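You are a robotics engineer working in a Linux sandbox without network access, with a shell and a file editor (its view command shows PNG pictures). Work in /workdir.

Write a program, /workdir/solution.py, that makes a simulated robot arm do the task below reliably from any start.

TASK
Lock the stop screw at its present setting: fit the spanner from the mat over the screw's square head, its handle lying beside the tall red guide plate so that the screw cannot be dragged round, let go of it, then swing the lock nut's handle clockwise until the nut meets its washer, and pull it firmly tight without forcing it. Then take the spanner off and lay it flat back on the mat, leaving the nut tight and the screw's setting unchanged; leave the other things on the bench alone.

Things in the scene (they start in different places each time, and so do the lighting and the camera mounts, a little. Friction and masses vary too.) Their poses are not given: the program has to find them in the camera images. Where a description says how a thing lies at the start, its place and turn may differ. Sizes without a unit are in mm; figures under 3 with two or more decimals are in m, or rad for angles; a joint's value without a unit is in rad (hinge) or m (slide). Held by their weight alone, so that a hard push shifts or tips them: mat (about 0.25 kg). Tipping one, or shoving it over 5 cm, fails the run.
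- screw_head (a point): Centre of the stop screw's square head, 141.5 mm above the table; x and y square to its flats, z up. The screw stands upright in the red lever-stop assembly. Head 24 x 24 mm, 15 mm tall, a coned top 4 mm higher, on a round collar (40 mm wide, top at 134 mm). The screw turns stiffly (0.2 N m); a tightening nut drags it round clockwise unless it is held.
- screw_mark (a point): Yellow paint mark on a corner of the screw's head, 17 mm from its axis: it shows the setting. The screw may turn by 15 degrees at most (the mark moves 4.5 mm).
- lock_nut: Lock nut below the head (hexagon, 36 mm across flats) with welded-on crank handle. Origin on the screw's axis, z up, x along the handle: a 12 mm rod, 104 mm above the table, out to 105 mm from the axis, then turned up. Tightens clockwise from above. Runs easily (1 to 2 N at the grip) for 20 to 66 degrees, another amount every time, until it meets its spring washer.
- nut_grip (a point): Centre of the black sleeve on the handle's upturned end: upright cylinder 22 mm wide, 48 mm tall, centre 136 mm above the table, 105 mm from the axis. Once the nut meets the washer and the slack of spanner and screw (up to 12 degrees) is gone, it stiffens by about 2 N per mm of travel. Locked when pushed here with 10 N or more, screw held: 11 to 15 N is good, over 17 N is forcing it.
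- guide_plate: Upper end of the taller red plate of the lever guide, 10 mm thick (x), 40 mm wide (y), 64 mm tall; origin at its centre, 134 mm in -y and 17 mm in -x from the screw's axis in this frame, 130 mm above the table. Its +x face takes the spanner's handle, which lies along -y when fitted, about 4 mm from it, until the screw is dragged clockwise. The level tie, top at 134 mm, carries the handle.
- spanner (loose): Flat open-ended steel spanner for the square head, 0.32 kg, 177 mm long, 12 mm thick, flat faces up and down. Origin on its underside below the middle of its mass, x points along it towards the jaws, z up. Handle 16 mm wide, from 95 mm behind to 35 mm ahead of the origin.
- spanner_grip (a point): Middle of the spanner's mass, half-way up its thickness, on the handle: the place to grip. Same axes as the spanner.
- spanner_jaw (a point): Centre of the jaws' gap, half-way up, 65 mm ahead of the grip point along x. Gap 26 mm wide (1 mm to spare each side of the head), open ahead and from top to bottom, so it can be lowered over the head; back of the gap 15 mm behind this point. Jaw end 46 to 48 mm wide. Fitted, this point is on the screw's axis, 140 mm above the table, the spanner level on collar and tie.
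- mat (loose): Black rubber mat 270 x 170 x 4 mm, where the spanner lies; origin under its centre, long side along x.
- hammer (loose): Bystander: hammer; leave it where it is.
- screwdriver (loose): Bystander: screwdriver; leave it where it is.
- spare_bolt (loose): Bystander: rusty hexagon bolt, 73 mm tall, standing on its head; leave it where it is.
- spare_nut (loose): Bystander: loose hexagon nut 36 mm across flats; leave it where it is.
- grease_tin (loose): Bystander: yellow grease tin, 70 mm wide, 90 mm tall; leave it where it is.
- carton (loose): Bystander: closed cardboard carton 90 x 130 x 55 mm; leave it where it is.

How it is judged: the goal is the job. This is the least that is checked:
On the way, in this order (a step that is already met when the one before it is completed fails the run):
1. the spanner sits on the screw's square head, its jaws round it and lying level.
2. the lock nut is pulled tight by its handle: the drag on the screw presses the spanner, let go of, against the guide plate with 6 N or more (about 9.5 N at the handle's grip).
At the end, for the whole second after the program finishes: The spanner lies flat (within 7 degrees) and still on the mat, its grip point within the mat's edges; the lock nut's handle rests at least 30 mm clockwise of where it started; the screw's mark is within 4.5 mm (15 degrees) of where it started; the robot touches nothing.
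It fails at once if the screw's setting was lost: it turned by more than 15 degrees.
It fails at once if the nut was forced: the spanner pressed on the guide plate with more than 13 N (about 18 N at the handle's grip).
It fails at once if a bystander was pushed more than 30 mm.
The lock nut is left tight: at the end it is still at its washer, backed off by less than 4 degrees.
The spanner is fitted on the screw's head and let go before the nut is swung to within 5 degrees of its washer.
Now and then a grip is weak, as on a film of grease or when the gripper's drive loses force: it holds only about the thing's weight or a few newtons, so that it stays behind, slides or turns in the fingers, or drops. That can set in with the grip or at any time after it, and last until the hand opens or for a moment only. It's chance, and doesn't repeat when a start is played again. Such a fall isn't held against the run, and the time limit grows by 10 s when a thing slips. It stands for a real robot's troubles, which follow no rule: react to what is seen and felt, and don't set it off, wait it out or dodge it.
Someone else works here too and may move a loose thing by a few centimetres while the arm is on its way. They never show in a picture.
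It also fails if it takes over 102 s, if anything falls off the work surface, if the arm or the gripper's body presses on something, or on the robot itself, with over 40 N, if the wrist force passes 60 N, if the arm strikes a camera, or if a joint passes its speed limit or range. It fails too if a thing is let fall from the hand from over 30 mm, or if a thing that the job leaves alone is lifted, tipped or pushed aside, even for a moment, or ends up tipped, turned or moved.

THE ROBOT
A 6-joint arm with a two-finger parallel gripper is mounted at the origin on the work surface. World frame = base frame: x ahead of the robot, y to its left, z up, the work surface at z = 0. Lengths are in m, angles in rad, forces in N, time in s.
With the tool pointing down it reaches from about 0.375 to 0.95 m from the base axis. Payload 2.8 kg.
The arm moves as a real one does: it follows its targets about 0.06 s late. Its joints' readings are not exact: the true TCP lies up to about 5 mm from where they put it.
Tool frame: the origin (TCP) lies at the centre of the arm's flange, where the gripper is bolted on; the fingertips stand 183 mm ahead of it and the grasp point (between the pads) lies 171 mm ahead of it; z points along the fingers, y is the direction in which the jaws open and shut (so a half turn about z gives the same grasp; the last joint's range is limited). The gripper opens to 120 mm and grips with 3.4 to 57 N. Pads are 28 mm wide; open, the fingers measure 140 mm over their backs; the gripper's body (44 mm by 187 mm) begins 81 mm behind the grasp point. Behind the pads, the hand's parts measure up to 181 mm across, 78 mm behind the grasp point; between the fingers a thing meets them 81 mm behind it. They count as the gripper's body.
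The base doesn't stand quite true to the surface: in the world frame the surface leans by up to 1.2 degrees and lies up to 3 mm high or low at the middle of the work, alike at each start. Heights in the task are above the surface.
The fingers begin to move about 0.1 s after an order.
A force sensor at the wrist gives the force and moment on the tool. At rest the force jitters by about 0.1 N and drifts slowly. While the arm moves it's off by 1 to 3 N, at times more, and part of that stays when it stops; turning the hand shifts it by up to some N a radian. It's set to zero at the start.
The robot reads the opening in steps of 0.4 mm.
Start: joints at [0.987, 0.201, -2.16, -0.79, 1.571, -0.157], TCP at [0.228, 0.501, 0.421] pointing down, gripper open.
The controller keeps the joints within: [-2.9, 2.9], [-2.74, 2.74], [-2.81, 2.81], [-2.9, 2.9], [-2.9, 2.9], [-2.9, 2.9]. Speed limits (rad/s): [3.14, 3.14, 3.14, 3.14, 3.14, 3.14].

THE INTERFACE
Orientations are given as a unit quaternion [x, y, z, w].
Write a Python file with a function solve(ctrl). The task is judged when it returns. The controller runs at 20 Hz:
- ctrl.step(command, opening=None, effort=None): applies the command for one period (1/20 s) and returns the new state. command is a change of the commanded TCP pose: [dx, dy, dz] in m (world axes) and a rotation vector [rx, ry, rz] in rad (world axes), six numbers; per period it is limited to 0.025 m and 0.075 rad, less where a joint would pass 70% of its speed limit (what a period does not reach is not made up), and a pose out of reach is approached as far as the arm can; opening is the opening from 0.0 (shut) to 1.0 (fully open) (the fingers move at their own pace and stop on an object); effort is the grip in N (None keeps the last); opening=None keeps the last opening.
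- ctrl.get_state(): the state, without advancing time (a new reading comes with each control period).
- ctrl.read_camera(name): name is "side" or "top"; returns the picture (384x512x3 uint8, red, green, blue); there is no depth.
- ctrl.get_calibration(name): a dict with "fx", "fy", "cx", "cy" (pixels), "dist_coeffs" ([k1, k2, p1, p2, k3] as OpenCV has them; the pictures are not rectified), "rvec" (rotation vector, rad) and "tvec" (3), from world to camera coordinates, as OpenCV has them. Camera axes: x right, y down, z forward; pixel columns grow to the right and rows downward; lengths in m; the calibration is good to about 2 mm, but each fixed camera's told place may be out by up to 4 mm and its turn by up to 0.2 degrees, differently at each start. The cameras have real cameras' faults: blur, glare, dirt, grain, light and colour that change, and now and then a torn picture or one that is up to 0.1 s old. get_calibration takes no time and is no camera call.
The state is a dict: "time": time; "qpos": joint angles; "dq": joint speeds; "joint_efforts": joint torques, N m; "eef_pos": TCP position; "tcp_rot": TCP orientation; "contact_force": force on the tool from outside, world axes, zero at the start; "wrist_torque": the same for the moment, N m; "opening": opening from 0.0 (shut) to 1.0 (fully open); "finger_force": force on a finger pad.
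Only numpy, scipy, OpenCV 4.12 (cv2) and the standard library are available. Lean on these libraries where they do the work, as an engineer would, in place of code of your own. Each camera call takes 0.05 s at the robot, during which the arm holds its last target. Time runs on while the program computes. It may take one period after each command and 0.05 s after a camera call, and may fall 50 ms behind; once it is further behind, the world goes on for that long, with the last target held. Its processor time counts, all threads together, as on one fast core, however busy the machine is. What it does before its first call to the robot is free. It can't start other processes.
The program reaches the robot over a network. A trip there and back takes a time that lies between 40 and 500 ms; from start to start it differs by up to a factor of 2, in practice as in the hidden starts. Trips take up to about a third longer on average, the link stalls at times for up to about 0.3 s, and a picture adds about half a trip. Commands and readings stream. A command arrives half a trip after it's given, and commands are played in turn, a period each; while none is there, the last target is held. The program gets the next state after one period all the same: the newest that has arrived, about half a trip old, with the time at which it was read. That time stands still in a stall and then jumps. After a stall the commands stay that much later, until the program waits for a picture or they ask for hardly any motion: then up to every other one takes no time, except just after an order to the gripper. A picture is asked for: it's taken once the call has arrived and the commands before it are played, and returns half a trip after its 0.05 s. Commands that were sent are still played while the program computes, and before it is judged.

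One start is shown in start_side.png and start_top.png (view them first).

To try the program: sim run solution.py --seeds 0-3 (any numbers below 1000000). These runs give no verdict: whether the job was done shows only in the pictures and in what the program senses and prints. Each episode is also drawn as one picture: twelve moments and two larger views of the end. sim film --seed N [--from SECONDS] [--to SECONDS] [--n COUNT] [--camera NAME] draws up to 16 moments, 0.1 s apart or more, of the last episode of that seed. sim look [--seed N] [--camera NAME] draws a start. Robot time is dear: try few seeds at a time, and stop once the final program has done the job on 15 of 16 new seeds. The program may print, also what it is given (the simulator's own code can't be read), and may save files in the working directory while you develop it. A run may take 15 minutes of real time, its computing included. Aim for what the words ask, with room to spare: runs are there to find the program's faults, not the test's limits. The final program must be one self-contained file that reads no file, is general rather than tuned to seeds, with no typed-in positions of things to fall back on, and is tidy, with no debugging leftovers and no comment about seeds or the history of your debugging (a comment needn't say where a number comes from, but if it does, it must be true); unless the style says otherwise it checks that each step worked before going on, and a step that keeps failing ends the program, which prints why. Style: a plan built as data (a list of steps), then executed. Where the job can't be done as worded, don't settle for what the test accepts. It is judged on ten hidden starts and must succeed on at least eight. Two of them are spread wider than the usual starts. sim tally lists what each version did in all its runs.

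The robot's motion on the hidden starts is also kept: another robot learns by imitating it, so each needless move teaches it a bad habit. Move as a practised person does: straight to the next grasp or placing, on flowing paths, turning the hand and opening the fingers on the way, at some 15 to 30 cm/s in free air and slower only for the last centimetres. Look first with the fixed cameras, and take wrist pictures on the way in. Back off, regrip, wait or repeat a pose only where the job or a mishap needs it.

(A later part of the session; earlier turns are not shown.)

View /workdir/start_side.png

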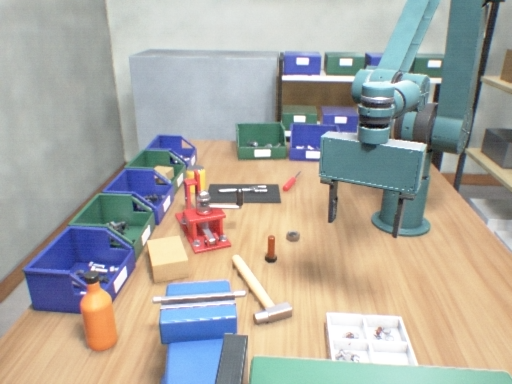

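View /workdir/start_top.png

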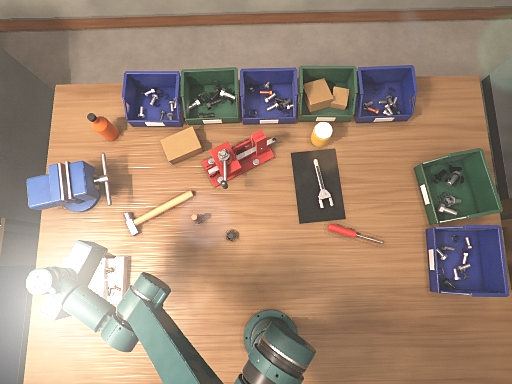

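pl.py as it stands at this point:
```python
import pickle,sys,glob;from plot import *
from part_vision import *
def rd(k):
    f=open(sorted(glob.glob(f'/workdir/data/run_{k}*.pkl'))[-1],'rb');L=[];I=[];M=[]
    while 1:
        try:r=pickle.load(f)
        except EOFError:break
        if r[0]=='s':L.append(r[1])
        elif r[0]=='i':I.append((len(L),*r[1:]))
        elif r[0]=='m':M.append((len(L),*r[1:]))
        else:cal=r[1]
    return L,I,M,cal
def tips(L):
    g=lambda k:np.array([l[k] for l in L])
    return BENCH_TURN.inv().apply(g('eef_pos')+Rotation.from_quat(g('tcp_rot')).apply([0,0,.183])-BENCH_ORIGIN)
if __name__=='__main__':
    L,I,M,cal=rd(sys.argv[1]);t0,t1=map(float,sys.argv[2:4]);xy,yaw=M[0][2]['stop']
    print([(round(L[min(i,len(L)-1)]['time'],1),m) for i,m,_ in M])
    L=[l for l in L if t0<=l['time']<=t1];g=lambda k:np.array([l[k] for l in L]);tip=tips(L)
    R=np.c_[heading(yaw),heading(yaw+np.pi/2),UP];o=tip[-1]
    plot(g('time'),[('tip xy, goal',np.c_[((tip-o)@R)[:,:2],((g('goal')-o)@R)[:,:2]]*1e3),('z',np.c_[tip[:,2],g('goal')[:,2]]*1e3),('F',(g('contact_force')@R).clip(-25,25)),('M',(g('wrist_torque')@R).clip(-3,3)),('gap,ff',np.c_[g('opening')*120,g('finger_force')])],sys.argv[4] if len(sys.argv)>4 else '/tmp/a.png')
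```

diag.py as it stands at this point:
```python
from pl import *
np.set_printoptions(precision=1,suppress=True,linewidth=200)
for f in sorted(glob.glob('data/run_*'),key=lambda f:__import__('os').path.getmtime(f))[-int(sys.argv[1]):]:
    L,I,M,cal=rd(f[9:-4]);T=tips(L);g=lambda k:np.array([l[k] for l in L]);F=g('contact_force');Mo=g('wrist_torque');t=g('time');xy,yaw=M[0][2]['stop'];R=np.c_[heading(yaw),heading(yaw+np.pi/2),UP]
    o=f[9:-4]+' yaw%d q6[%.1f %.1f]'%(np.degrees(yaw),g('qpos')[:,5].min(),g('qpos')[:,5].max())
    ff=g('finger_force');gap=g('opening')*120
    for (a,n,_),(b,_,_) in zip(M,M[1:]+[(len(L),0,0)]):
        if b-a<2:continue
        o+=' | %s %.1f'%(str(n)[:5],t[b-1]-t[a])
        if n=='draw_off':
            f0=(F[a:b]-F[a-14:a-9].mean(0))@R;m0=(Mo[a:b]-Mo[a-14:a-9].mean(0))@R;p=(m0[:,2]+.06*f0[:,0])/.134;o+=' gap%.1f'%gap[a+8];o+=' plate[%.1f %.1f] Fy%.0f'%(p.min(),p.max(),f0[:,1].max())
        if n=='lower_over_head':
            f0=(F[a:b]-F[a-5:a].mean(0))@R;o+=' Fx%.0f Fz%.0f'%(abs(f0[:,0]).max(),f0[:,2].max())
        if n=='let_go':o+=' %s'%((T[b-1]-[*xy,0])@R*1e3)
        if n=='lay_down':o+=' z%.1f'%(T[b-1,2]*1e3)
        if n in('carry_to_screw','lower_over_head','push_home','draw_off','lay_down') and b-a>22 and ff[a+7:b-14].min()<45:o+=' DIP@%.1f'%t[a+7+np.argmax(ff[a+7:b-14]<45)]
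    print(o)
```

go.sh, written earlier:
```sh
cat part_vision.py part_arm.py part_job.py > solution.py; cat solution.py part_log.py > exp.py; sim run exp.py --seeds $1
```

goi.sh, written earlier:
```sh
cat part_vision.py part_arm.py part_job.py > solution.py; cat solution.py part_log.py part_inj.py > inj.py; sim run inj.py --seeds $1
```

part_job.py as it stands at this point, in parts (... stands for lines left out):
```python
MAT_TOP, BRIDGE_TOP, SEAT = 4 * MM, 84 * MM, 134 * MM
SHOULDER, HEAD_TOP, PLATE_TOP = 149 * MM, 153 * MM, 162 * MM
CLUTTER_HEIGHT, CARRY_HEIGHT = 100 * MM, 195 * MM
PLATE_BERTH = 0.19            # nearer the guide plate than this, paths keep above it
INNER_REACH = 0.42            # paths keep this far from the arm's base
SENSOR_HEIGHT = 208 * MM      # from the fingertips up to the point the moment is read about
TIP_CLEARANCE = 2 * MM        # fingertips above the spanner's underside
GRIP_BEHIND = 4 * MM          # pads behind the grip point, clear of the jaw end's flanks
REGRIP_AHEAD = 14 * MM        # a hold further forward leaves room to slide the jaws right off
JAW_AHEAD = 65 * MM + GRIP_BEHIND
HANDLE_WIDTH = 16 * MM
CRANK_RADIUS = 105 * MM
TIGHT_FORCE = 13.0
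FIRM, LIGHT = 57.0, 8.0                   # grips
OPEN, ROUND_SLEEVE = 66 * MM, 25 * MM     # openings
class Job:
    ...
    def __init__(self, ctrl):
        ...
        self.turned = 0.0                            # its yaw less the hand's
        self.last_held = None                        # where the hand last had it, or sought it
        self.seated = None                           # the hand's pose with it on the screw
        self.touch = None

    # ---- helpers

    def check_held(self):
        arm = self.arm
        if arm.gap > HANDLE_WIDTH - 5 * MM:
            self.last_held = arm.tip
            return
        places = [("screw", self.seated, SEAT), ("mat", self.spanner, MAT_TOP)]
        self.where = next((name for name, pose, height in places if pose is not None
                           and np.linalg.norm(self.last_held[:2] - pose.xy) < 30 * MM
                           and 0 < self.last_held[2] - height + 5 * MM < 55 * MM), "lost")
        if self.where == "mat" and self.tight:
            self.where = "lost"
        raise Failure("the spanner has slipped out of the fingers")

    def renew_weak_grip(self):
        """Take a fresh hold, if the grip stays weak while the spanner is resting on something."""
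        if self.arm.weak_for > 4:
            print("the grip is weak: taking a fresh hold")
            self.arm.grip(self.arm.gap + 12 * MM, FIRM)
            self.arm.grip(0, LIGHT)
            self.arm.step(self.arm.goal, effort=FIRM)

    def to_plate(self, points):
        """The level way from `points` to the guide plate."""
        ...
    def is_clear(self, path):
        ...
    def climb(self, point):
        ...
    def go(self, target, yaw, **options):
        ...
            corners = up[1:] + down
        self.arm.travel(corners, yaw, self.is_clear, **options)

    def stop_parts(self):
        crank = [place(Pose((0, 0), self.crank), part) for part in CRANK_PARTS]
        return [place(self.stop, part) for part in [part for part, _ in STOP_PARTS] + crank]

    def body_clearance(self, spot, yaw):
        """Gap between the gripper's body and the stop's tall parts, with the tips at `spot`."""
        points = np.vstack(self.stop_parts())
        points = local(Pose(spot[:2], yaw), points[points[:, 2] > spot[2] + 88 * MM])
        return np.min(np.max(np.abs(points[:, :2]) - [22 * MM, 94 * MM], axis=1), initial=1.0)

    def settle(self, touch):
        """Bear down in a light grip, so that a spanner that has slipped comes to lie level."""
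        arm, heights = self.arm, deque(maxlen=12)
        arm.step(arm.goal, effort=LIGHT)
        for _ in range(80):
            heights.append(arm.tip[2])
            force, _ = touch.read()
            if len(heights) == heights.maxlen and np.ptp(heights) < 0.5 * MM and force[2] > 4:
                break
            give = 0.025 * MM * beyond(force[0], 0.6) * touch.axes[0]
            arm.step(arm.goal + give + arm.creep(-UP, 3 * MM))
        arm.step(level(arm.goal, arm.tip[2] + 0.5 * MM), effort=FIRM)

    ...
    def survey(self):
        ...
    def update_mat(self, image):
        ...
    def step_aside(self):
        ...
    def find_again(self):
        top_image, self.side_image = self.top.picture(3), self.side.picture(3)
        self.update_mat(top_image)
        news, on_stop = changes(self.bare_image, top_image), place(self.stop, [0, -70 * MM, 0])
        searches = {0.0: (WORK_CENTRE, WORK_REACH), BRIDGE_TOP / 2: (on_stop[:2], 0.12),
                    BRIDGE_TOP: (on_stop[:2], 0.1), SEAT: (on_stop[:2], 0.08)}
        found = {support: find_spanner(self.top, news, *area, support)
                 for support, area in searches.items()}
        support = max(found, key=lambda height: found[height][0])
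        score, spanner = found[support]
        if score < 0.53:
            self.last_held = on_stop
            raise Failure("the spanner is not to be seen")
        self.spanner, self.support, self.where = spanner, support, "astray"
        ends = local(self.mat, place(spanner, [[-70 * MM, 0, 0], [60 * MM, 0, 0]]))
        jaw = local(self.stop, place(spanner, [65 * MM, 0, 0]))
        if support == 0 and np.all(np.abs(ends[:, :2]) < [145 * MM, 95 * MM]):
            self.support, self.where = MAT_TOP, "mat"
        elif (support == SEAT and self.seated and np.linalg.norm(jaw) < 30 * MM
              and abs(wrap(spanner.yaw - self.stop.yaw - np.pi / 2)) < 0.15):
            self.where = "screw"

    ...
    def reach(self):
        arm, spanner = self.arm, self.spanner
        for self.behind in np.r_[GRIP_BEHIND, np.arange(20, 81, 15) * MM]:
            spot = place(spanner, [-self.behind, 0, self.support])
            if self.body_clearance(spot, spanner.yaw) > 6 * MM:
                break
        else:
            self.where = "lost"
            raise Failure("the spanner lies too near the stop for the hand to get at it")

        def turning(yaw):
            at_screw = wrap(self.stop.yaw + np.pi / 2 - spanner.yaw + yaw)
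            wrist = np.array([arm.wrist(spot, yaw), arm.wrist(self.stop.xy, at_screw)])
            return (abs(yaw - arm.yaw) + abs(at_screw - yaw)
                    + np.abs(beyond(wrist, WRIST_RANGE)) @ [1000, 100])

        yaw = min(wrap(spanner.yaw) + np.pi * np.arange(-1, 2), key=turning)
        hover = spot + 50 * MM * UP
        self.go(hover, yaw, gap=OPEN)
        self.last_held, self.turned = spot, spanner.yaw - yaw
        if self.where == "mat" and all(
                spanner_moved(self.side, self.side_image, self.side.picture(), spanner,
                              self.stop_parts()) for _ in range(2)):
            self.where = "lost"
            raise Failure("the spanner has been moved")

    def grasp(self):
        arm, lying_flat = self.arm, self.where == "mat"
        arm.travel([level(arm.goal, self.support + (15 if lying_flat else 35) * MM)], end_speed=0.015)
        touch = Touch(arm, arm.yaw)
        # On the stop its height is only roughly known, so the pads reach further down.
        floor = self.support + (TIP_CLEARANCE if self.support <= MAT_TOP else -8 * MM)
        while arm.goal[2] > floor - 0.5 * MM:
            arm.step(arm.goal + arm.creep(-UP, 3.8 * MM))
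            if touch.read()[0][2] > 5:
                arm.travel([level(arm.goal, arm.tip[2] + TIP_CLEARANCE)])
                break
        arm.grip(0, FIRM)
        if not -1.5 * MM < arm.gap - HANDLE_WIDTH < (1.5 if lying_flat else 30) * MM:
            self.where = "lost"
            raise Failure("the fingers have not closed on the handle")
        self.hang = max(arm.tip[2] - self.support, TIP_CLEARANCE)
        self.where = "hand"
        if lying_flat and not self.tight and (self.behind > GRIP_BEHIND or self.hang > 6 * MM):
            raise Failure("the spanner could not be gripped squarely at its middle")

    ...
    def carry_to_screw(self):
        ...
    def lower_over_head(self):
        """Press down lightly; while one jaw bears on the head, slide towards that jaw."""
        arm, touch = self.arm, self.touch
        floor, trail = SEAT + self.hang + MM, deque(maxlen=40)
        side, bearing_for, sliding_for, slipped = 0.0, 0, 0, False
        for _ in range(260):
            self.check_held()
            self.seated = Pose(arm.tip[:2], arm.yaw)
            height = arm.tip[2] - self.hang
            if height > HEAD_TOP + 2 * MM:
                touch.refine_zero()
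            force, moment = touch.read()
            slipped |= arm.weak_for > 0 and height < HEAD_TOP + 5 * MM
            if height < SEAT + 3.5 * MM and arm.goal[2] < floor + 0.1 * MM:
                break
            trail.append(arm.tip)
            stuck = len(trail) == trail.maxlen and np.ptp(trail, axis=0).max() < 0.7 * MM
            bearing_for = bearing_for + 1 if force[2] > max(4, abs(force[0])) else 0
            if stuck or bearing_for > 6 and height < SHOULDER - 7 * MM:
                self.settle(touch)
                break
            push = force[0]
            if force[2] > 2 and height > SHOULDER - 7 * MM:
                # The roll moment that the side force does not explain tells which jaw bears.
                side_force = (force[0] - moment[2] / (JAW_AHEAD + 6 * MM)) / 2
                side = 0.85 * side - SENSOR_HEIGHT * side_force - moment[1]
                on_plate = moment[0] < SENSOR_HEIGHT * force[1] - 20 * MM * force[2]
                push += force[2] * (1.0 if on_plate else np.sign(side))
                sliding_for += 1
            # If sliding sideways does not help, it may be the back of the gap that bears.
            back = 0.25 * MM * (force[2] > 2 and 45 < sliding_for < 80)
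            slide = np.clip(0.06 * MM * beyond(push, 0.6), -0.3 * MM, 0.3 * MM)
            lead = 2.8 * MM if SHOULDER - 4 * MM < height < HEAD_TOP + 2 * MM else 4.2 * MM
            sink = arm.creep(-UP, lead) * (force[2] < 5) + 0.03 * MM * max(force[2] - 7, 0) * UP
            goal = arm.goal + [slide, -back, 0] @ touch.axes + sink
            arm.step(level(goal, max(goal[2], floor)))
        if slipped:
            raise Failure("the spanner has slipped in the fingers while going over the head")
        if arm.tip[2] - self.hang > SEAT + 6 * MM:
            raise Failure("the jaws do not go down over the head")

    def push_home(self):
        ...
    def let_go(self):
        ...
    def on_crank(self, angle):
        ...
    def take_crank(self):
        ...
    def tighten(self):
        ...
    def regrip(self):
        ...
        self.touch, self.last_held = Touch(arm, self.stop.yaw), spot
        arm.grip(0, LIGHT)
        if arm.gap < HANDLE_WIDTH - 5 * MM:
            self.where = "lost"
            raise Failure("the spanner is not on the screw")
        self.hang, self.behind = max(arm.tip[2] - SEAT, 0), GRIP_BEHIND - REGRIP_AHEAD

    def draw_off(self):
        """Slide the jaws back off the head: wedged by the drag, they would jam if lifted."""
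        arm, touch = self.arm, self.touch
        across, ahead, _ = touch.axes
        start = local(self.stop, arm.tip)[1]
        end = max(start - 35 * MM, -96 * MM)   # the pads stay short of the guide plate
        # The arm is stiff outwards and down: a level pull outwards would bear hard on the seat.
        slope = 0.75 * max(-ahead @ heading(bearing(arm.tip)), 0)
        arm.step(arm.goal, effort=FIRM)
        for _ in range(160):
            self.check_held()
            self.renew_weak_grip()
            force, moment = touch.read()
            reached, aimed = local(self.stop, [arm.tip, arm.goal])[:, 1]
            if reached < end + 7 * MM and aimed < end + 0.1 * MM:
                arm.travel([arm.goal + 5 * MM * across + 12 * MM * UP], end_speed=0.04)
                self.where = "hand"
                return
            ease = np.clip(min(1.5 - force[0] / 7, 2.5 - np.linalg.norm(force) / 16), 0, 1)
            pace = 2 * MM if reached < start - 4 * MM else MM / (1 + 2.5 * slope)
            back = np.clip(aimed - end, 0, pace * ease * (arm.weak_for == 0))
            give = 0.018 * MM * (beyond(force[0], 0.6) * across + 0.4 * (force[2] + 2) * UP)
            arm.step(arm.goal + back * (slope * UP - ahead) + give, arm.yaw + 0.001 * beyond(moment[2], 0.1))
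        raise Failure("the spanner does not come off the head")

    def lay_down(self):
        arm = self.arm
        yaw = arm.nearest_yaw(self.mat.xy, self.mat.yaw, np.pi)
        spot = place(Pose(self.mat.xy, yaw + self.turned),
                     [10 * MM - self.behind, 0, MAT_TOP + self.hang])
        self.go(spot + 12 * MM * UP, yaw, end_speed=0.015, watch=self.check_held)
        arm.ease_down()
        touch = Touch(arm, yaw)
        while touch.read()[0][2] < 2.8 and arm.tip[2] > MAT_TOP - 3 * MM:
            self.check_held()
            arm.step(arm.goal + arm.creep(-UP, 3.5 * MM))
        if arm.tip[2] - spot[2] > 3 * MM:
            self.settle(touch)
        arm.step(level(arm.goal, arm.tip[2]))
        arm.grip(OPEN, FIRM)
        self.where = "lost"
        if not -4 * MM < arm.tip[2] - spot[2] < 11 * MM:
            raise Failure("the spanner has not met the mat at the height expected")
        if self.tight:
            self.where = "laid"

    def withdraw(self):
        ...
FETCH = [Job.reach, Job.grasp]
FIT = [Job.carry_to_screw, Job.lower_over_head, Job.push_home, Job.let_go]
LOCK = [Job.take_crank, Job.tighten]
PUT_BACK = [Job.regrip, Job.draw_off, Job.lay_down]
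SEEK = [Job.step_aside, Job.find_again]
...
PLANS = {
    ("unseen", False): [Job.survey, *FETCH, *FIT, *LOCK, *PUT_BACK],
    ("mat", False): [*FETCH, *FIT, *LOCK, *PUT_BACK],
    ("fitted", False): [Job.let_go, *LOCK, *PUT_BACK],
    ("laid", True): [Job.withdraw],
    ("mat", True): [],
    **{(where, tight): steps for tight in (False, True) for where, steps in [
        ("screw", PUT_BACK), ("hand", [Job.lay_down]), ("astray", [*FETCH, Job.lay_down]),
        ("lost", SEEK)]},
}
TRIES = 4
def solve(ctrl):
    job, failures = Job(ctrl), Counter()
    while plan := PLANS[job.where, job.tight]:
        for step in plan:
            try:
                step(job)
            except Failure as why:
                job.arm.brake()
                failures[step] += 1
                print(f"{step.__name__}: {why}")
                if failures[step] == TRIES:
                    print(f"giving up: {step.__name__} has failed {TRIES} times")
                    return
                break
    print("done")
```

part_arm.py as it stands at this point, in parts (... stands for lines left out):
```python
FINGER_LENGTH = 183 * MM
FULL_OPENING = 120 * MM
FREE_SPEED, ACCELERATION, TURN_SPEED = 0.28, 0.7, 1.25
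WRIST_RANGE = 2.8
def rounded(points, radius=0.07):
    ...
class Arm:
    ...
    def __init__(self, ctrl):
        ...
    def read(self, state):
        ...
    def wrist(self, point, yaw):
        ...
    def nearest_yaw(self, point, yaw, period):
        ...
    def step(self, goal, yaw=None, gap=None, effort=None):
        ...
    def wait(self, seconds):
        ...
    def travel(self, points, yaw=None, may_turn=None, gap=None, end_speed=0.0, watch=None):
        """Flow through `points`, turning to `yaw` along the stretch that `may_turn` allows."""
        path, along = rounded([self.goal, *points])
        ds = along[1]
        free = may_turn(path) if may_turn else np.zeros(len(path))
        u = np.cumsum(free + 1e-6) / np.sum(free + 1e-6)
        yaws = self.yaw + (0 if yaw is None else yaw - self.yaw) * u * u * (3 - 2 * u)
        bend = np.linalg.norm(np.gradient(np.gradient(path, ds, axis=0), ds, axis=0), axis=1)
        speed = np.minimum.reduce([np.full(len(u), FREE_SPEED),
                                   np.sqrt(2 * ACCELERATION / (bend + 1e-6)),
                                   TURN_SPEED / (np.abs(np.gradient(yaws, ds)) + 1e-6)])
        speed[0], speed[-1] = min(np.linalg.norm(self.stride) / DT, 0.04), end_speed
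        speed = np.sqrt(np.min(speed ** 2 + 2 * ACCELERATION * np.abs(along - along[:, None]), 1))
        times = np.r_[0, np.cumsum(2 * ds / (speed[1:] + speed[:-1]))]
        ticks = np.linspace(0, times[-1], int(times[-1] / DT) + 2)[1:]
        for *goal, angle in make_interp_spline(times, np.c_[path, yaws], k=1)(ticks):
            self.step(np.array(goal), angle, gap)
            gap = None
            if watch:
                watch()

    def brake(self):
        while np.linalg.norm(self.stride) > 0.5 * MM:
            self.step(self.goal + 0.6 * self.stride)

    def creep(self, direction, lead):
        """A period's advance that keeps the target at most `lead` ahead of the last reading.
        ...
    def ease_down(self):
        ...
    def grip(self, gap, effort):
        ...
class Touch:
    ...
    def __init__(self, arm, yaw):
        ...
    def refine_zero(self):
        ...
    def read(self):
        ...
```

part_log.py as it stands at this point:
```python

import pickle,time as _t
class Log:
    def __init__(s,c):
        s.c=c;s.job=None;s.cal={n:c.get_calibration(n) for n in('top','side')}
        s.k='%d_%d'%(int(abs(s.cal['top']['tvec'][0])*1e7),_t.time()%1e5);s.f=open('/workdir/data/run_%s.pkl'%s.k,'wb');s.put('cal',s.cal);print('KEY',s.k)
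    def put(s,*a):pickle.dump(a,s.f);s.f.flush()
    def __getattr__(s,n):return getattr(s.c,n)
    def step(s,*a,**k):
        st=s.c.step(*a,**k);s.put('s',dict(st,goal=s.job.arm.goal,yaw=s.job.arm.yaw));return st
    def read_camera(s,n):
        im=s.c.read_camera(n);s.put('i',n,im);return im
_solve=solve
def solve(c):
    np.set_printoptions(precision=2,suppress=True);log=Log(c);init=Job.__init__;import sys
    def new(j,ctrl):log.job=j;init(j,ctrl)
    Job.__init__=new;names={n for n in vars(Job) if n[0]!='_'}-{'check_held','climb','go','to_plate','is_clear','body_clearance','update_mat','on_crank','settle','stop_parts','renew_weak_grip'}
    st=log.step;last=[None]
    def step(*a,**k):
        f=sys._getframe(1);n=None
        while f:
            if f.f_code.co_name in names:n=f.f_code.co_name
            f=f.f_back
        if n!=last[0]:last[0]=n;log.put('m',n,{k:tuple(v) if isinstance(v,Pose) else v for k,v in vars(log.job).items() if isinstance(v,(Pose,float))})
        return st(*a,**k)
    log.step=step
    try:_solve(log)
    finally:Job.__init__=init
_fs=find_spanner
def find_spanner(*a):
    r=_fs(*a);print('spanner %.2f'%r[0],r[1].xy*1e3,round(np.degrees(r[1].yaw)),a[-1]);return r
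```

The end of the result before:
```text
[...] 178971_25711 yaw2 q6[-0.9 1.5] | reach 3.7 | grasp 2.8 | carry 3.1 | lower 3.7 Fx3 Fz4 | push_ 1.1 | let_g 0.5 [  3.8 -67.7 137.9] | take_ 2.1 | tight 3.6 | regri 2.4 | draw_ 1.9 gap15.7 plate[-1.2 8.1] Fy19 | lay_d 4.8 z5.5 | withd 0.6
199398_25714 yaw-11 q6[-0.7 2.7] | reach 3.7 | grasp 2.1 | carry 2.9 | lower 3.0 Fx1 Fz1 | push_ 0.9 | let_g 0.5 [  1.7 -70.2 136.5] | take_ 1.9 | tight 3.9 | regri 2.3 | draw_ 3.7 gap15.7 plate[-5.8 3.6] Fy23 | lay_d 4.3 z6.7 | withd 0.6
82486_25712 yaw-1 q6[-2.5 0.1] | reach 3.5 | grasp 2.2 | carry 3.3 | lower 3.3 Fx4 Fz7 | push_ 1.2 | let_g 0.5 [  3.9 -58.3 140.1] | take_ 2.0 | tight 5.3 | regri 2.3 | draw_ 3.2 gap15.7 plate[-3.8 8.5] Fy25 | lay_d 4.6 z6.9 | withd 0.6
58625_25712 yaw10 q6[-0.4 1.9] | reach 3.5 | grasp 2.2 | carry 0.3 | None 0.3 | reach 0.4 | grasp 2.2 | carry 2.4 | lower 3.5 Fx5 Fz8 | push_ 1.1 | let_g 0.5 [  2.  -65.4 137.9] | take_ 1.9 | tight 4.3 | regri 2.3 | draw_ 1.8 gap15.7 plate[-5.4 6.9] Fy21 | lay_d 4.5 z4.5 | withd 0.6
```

```bash
cd /workdir; cat > dr.py <<'E'
from pl import *
import os
rows=[];P=[];tt=[];t0=0
for f in sorted(glob.glob('data/run_*'),key=os.path.getmtime)[-int(sys.argv[1]):]:
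    L,I,M,cal=rd(f[9:-4]);T=tips(L);g=lambda k:np.array([l[k] for l in L]);F=g('contact_force');Mo=g('wrist_torque');st=Pose(*M[0][2]['stop']);R=np.c_[heading(st.yaw),heading(st.yaw+np.pi/2),UP]
    a=[i for i,n,_ in M if n=='draw_off'][-1];b=[i for i,n,_ in M if n=='lay_down'][-1]+10;s=slice(a-8,b)
    f0=(F[s]-F[a-14:a-9].mean(0))@R;m0=(Mo[s]-Mo[a-14:a-9].mean(0))@R;q=local(st,T[s]);G=local(st,g('goal')[s]);p=(m0[:,2]-q[:,1]*f0[:,0])/.14
    rows.append(np.c_[f0,p,m0[:,2],(q-q[8])*1e3,(G-q[8])*1e3]);rows.append(np.zeros((4,11)));print(f,round(np.degrees(st.yaw-bearing(T[a]))),'%.1f'%p.max())
D=np.vstack(rows);plot(np.arange(len(D))*.05,[('F',D[:,:3]),('plate',D[:,3]),('Mz',D[:,4]),('x tip goal',D[:,[5,8]].clip(-8,8)),('y,z',D[:,[6,7,9,10]].clip(-40,20))],'/tmp/a.png')
E
python3 dr.py 8
```

View /tmp/a.png

```text
data/run_17685_25685.pkl -15 11.6
data/run_197106_25685.pkl -6 12.5
data/run_257192_25685.pkl 4 7.2
data/run_36017_25685.pkl -34 4.3
data/run_178971_25711.pkl 3 8.8
data/run_199398_25714.pkl -21 8.4
data/run_82486_25712.pkl -11 12.2
data/run_58625_25712.pkl 3 7.7
```

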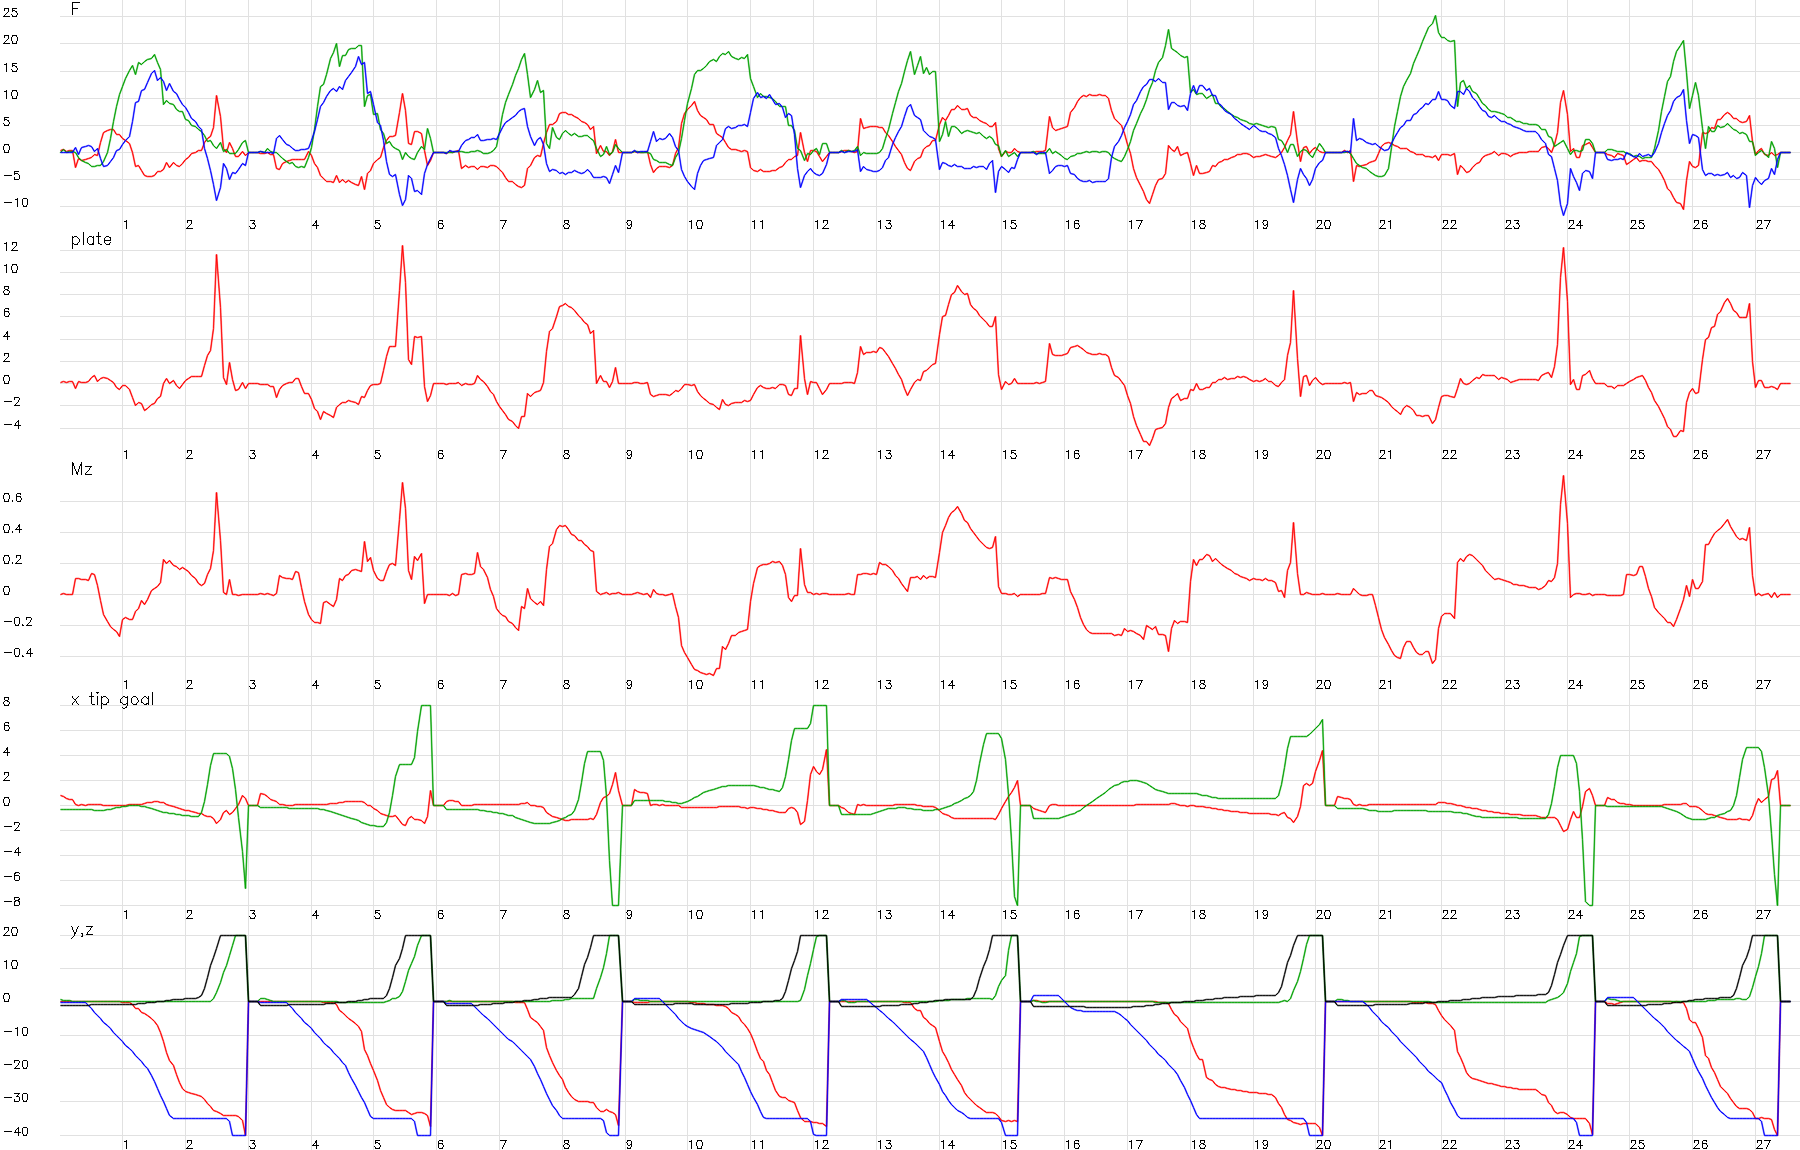

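```bash
cd /workdir; python3 - <<'E'
def cut(a,b,new):
    global s
    i=s.index(a);j=s.index(b,i);s=s[:i]+new+s[j:]
s=open('part_job.py').read()
cut("    def draw_off","    def lay_down",'''    def draw_off(self):
        """Slide the jaws back off the head: wedged by the drag, they would jam if lifted.

        As they come free, the handle is steered up and away from the guide plate.
        """
        arm, touch = self.arm, self.touch
        across, ahead, _ = touch.axes
        start = local(self.stop, arm.tip)[1]
        end = max(start - 35 * MM, -96 * MM)   # the pads stay short of the guide plate
        # The arm is stiff outwards and down: a level pull outwards would bear hard on the seat.
        slope = 0.75 * max(-ahead @ heading(bearing(arm.tip)), 0)
        steered = 0.0
        arm.step(arm.goal, effort=FIRM)
        for _ in range(160):
            self.check_held()
            self.renew_weak_grip()
            force, _ = touch.read()
            reached, aimed = local(self.stop, [arm.tip, arm.goal])[:, 1]
            if reached < end + 7 * MM and aimed < end + 0.1 * MM and steered > 0.99:
                arm.travel([arm.goal + 4 * MM * across + 8 * MM * UP], end_speed=0.04)
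                self.where = "hand"
                return
            ease = np.clip(min(1.5 - force[0] / 7, 2.5 - np.linalg.norm(force) / 16), 0, 1)
            pace = 2 * MM if reached < start - 4 * MM else MM / (1 + 2.5 * slope)
            back = np.clip(aimed - end, 0, pace * ease * (arm.weak_for == 0))
            steer = np.clip(min((start - reached) / (16 * MM), 1) - steered, 0, 0.15)
            steered += steer
            aside = 0.018 * MM * max(force[0], 0) + 5 * MM * steer
            up = 0.009 * MM * (force[2] + 2) + slope * back + 4 * MM * steer
            arm.step(arm.goal + [aside, -back, up] @ touch.axes, arm.yaw + 0.04 * steer)
        raise Failure("the spanner does not come off the head")

''')
open('part_job.py','w').write(s)
E
bash go.sh 12,24,25,27; python3 diag.py 4; python3 dr.py 4
```

View /tmp/a.png

```text
seed 12: ran (38.16 s, 0.34 s of it while the program computed)
  peaks (forces smoothed over 0.04 s; joint_speed as a share of its limit): {'wrist_N': 37.61, 'joint_speed': 0.46}
  printed:
    KEY 23355_25780
    spanner 0.94 [ 486.25 -291.75] 173 0.004
    carry_to_screw: the spanner has slipped out of the fingers
    nut swung 35 degrees, pulled with 12.8 N
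    done
seed 24: ran (33.42 s, 0.31 s of it while the program computed)
  peaks (forces smoothed over 0.04 s; joint_speed as a share of its limit): {'wrist_N': 25.86, 'joint_speed': 0.34}
  printed:
    KEY 197106_25780
    spanner 0.90 [ 584.25 -283.75] 11 0.004
    nut swung 50 degrees, pulled with 12.5 N
    done
seed 25: ran (34.47 s, 0.31 s of it while the program computed)
  peaks (forces smoothed over 0.04 s; joint_speed as a share of its limit): {'wrist_N': 33.9, 'joint_speed': 0.54}
  printed:
    KEY 178971_25780
    spanner 0.93 [ 431.25 -252.25] 191 0.004
    nut swung 49 degrees, pulled with 12.9 N
    done
seed 27: ran (59.23 s, 1.15 s of it while the program computed)
  peaks (forces smoothed over 0.04 s; joint_speed as a share of its limit): {'wrist_N': 29.67, 'joint_speed': 0.34}
  printed:
    KEY 82486_25780
    spanner 0.93 [ 425.75 -237.25] 319 0.004
    lower_over_head: the jaws do not go down over the head
    spanner 0.92 [ 436.75 -245.25] 2 0.0
    spanner 0.54 [628.78   6.31] 268 0.042
    spanner 0.53 [616.28   6.81] 268 0.084
    spanner 0.51 [600.78   6.31] 268 0.134
    nut swung 79 degrees, pulled with 12.8 N
    done
seed 12 drawn, picture: /workdir/pics/film_65_12.png
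seed 24 drawn, picture: /workdir/pics/film_65_24.png
seed 25 drawn, picture: /workdir/pics/film_65_25.png
seed 27 drawn, picture: /workdir/pics/film_65_27.png
4 run
178971_25780 yaw2 q6[-0.9 1.5] | reach 3.7 | grasp 2.8 | carry 3.1 | lower 3.7 Fx3 Fz4 | push_ 1.1 | let_g 0.5 [  3.8 -67.7 137.9] | take_ 2.1 | tight 3.6 | regri 2.4 | draw_ 1.7 gap15.7 plate[-1.0 3.6] Fy19 | lay_d 5.0 z5.4 | withd 0.6
197106_25780 yaw0 q6[-2.0 -0.2] | reach 3.7 | grasp 2.7 | carry 2.7 | lower 3.5 Fx1 Fz1 | push_ 0.7 | let_g 0.5 [  2.5 -73.3 138.2] | take_ 1.9 | tight 4.1 | regri 2.4 | draw_ 1.7 gap15.7 plate[-4.2 0.7] Fy20 | lay_d 4.9 z5.7 | withd 0.6
23355_25780 yaw39 q6[-0.7 1.3] | reach 3.8 | grasp 2.5 | carry 0.3 | None 0.3 | reach 0.4 | grasp 2.4 | carry 2.6 | lower 3.8 Fx6 Fz8 | push_ 1.1 | let_g 0.5 [  1.  -69.5 139.7] | take_ 1.9 | tight 3.0 | regri 2.3 | draw_ 3.3 gap15.7 plate[-5.5 1.6] Fy24 | lay_d 4.7 z5.5 | withd 0.6
82486_25780 yaw-1 q6[-2.5 0.1] | reach 3.6 | grasp 2.2 | carry 3.3 | lower 3.9 Fx12 Fz20 | None 0.2 | regri 1.8 | draw_ 1.5 gap15.7 plate[-1.7 0.2] Fy8 | lay_d 4.8 z4.1 | step_ 2.3 | reach 2.0 | grasp 2.2 | carry 2.9 | lower 4.2 Fx7 Fz7 | push_ 1.2 | let_g 0.5 [  4.7 -59.5 140.1] | take_ 2.1 | tight 4.8 | regri 2.3 | draw_ 2.0 gap15.7 plate[-4.9 0.4] Fy25 | lay_d 4.6 z6.3 | withd 0.6
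data/run_178971_25780.pkl 3 3.4
data/run_197106_25780.pkl -6 1.6
data/run_23355_25780.pkl 35 1.5
data/run_82486_25780.pkl -11 0.9
```

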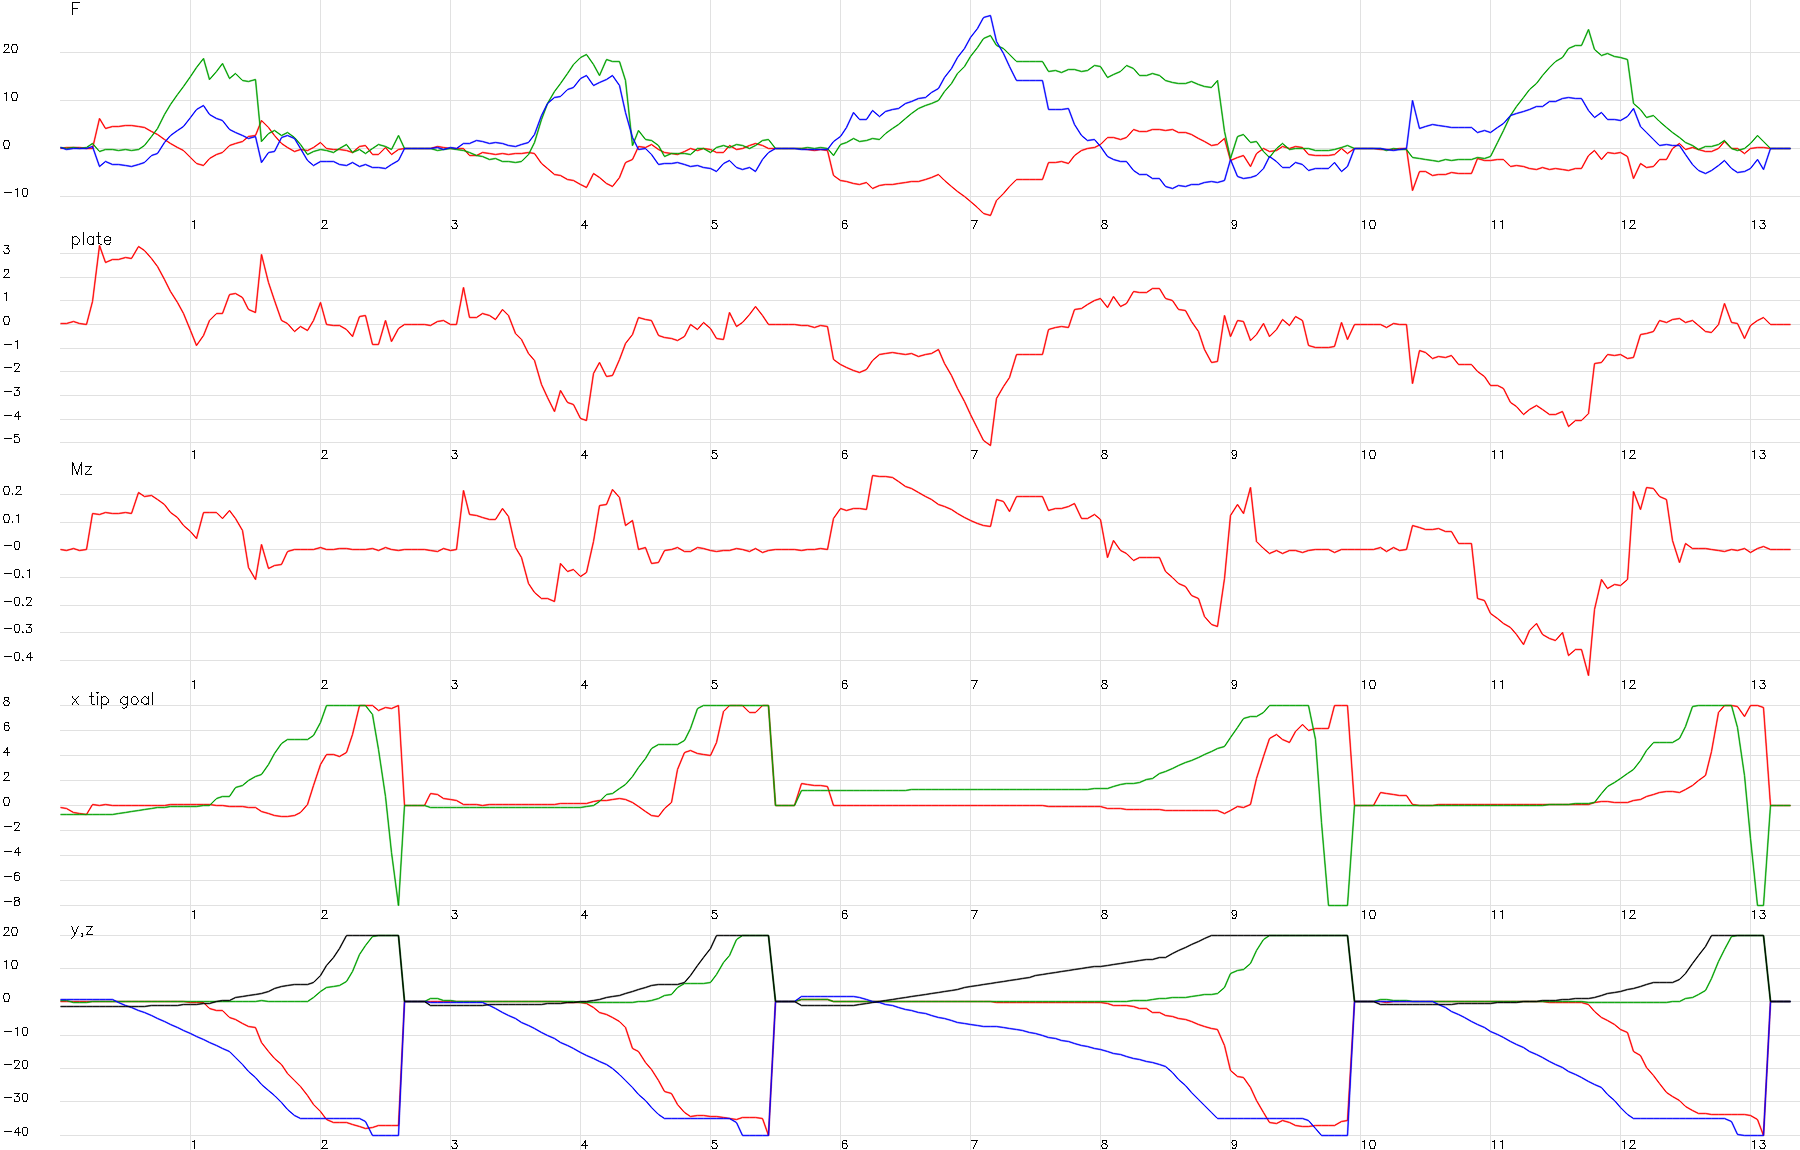

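```bash
cd /workdir; python3 pl.py 82486_ 7.5 16 /tmp/a.png
```

View /tmp/a.png

```text
[(1.4, 'reach'), (5.3, 'grasp'), (7.6, 'carry_to_screw'), (10.9, 'lower_over_head'), (14.9, None), (15.1, 'regrip'), (17.0, 'draw_off'), (18.5, 'lay_down'), (23.3, 'step_aside'), (27.7, 'reach'), (30.1, 'grasp'), (32.3, 'carry_to_screw'), (35.2, 'lower_over_head'), (39.4, 'push_home'), (40.6, 'let_go'), (41.2, 'take_crank'), (43.3, 'tighten'), (48.2, 'regrip'), (50.5, 'draw_off'), (52.6, 'lay_down'), (57.2, 'withdraw')]
```

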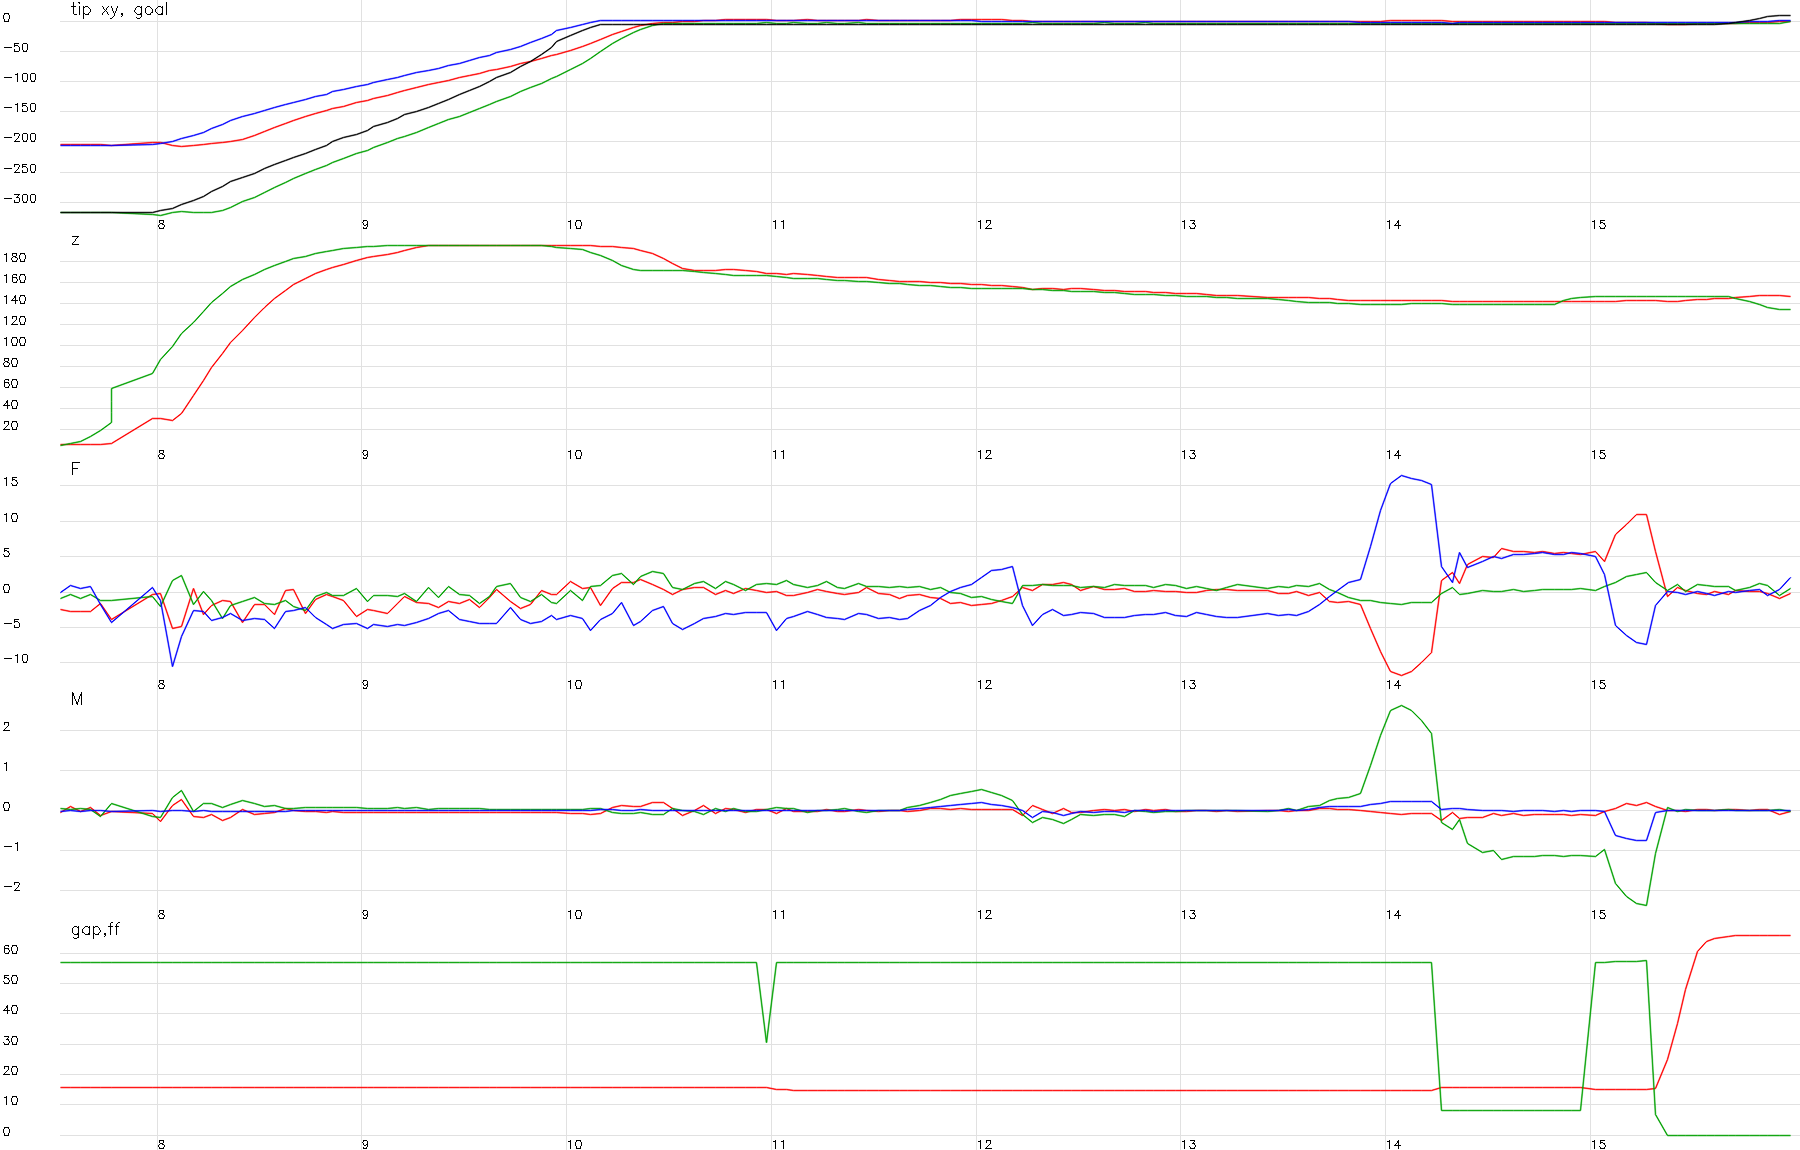

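```bash
cd /workdir; python3 - <<'E'
def cut(a,b,new):
    global s
    i=s.index(a);j=s.index(b,i);s=s[:i]+new+s[j:]
def rep(a,b):
    global s
    assert a in s,a
    s=s.replace(a,b)
s=open('part_arm.py').read()
cut("        for *goal, angle in","    def creep",'''        try:
            for *goal, angle in make_interp_spline(times, np.c_[path, yaws], k=1)(ticks):
                self.step(np.array(goal), angle, gap)
                gap = None
                if watch:
                    watch()
        except Failure:
            while np.linalg.norm(self.stride) > 0.5 * MM:
                self.step(self.goal + 0.6 * self.stride)
            raise

''')
rep('''"""Flow through `points`, turning to `yaw` along the stretch that `may_turn` allows."""''','''"""Flow through `points`, turning to `yaw` along the stretch that `may_turn` allows.

        `watch` is called each period; if it raises Failure, the arm brakes.
        """''')
open('part_arm.py','w').write(s)
s=open('part_job.py').read()
cut("    def check_held","    def renew_weak",'''    def check_held(self):
        """Fail if the fingers are empty. Lost just above where it lay, it is taken to lie there."""
        if self.arm.gap > HANDLE_WIDTH - 5 * MM:
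            self.last_held = self.arm.tip
            return

        def just_above(pose, height, within):
            return (pose is not None and np.linalg.norm(self.last_held[:2] - pose.xy) < 25 * MM
                    and -10 * MM < self.last_held[2] - height < within)

        self.where = "lost"
        if just_above(self.seated, SEAT, 27 * MM):
            self.where = "screw"
        elif just_above(self.spanner, MAT_TOP, 50 * MM) and not self.tight:
            self.where = "mat"
        raise Failure("the spanner has slipped out of the fingers")

''')
cut("    def body_clearance","    def settle",'''    def hand_fits(self, spot, yaw):
        """Whether the open fingers and the gripper's body clear the stop, tips at `spot`."""
        corners = np.abs(local(Pose(spot[:2], yaw), np.vstack(self.stop_parts())))
        for half_length, half_width, above_tips in np.array([(19, 48, 12), (28, 100, 88)]) * MM:
            if np.any((corners[:, 0] < half_length) & (corners[:, 1] < half_width)
                      & (corners[:, 2] > spot[2] + above_tips)):
                return False
        return True

''')
rep("np.r_[GRIP_BEHIND, np.arange(20, 81, 15) * MM]","np.r_[GRIP_BEHIND, -REGRIP_AHEAD, np.arange(20, 81, 15) * MM]")
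rep("self.body_clearance(spot, spanner.yaw) > 6 * MM","self.hand_fits(spot, spanner.yaw)")
rep("self.behind > GRIP_BEHIND","self.behind != GRIP_BEHIND")
rep("score < 0.53","score < 0.56")
rep("side, bearing_for, sliding_for, slipped = 0.0, 0, 0, False","side, bearing_for, sliding_for, slipped, sank_freely = 0.0, 0, 0, False, False")
rep("""            if height < SEAT + 3.5 * MM and""","""            sank_freely |= force[2] < 1.5 and height < SHOULDER - 4 * MM
            if height < SEAT + 3.5 * MM and""")
rep("        if arm.tip[2] - self.hang > SEAT + 6 * MM:","        # It stops early both when perched on the head and when it has slid down the pads.\n        if arm.tip[2] - self.hang > SEAT + (10 if sank_freely else 6) * MM:")
cut("TRIES = 4","@@@" if 0 else '    print("done")','''TRIES, MOST_PLANS = 4, 20


def solve(ctrl):
    job, failures = Job(ctrl), Counter()
    for _ in range(MOST_PLANS):
        plan = PLANS[job.where, job.tight]
        if not plan:
            print("done: the nut is tight and the spanner is back on the mat")
            return
        for step in plan:
            try:
                step(job)
            except Failure as why:
                print(f"{step.__name__}: {why}")
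                failures[step] += 1
                if failures[step] == TRIES:
                    print(f"giving up: {step.__name__} has failed {TRIES} times")
                    return
                break
''')
rep('    print("done")','    print("giving up: the job makes no progress")')
open('part_job.py','w').write(s)
E
sed -i "s/'body_clearance'/'hand_fits'/" part_log.py
sed -i 's/^_s2=solve/def drop_now(j,old):\n    a=j.arm;a.wait(.3);j.check_held();a.grip(.03,FIRM);a.travel([level(a.goal,.185)]);a.grip(0,FIRM);j.check_held()\n_s2=solve/' part_inj.py
echo "{167492:('lay_down',drop_now),169805:('lay_down',drop_now)}" > data/inject.txt; bash goi.sh 3,10; python3 diag.py 2
```

```text
seed 3: ran (57.16 s, 2.05 s of it while the program computed)
  peaks (forces smoothed over 0.04 s; joint_speed as a share of its limit): {'wrist_N': 45.82, 'joint_speed': 0.49}
  printed:
    KEY 167492_26003
    spanner 0.93 [ 511.75 -207.75] 195 0.004
    nut swung 39 degrees, pulled with 12.9 N
    lay_down: the spanner has slipped out of the fingers
    spanner 0.86 [652.75 -13.25] 106 0.0
    spanner 0.85 [639.89 -12.51] 106 0.042
    spanner 0.83 [627.89 -11.01] 106 0.084
    spanner 0.79 [614.39 -13.51] 106 0.134
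    grasp: the fingers have not closed on the handle
    spanner 0.71 [695.25 -42.75] 31 0.0
    spanner 0.68 [680.89 -40.51] 30 0.042
    spanner 0.64 [666.39 -40.51] 31 0.084
    spanner 0.60 [649.39 -37.51] 30 0.134
    done: the nut is tight and the spanner is back on the mat
seed 10: ran (51.21 s, 1.38 s of it while the program computed)
  peaks (forces smoothed over 0.04 s; joint_speed as a share of its limit): {'wrist_N': 27.0, 'joint_speed': 0.54}
  printed:
    KEY 169805_26003
    spanner 0.94 [ 495.75 -300.25] 169 0.004
    nut swung 42 degrees, pulled with 12.8 N
    lay_down: the spanner has slipped out of the fingers
    spanner 0.74 [556.75 -27.75] 61 0.0
    spanner 0.79 [547.87 -28.13] 61 0.042
    spanner 0.82 [538.87 -28.13] 61 0.084
    spanner 0.84 [527.87 -28.13] 61 0.134
    done: the nut is tight and the spanner is back on the mat
seed 3 drawn, picture: /workdir/pics/film_67_3.png
seed 10 drawn, picture: /workdir/pics/film_67_10.png
2 run
169805_26003 yaw-28 q6[-0.5 2.6] | reach 3.8 | grasp 2.7 | carry 3.1 | lower 4.1 Fx3 Fz9 | push_ 1.2 | let_g 0.5 [  0.3 -64.3 137.4] | take_ 1.9 | tight 3.5 | regri 2.5 | draw_ 3.3 gap15.7 plate[-7.5 4.9] Fy21 | lay_d 1.7 z186.2 DIP@30.1 | step_ 2.5 | reach 1.7 | grasp 5.7 | lay_d 4.9 z4.1 | withd 0.6
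167492_26003 yaw0 q6[-0.8 2.5] | reach 3.5 | grasp 2.2 | carry 3.1 | lower 3.6 Fx8 Fz9 | push_ 1.4 | let_g 0.6 [  3.  -66.4 139.3] | take_ 2.0 | tight 3.1 | regri 2.3 | draw_ 1.5 gap15.7 plate[-5.2 0.2] Fy19 | lay_d 1.5 z187.1 DIP@26.1 | step_ 2.5 | reach 2.6 | grasp 4.0 | step_ 3.3 | reach 2.4 | grasp 3.8 | lay_d 4.9 z5.2 | withd 0.6
```

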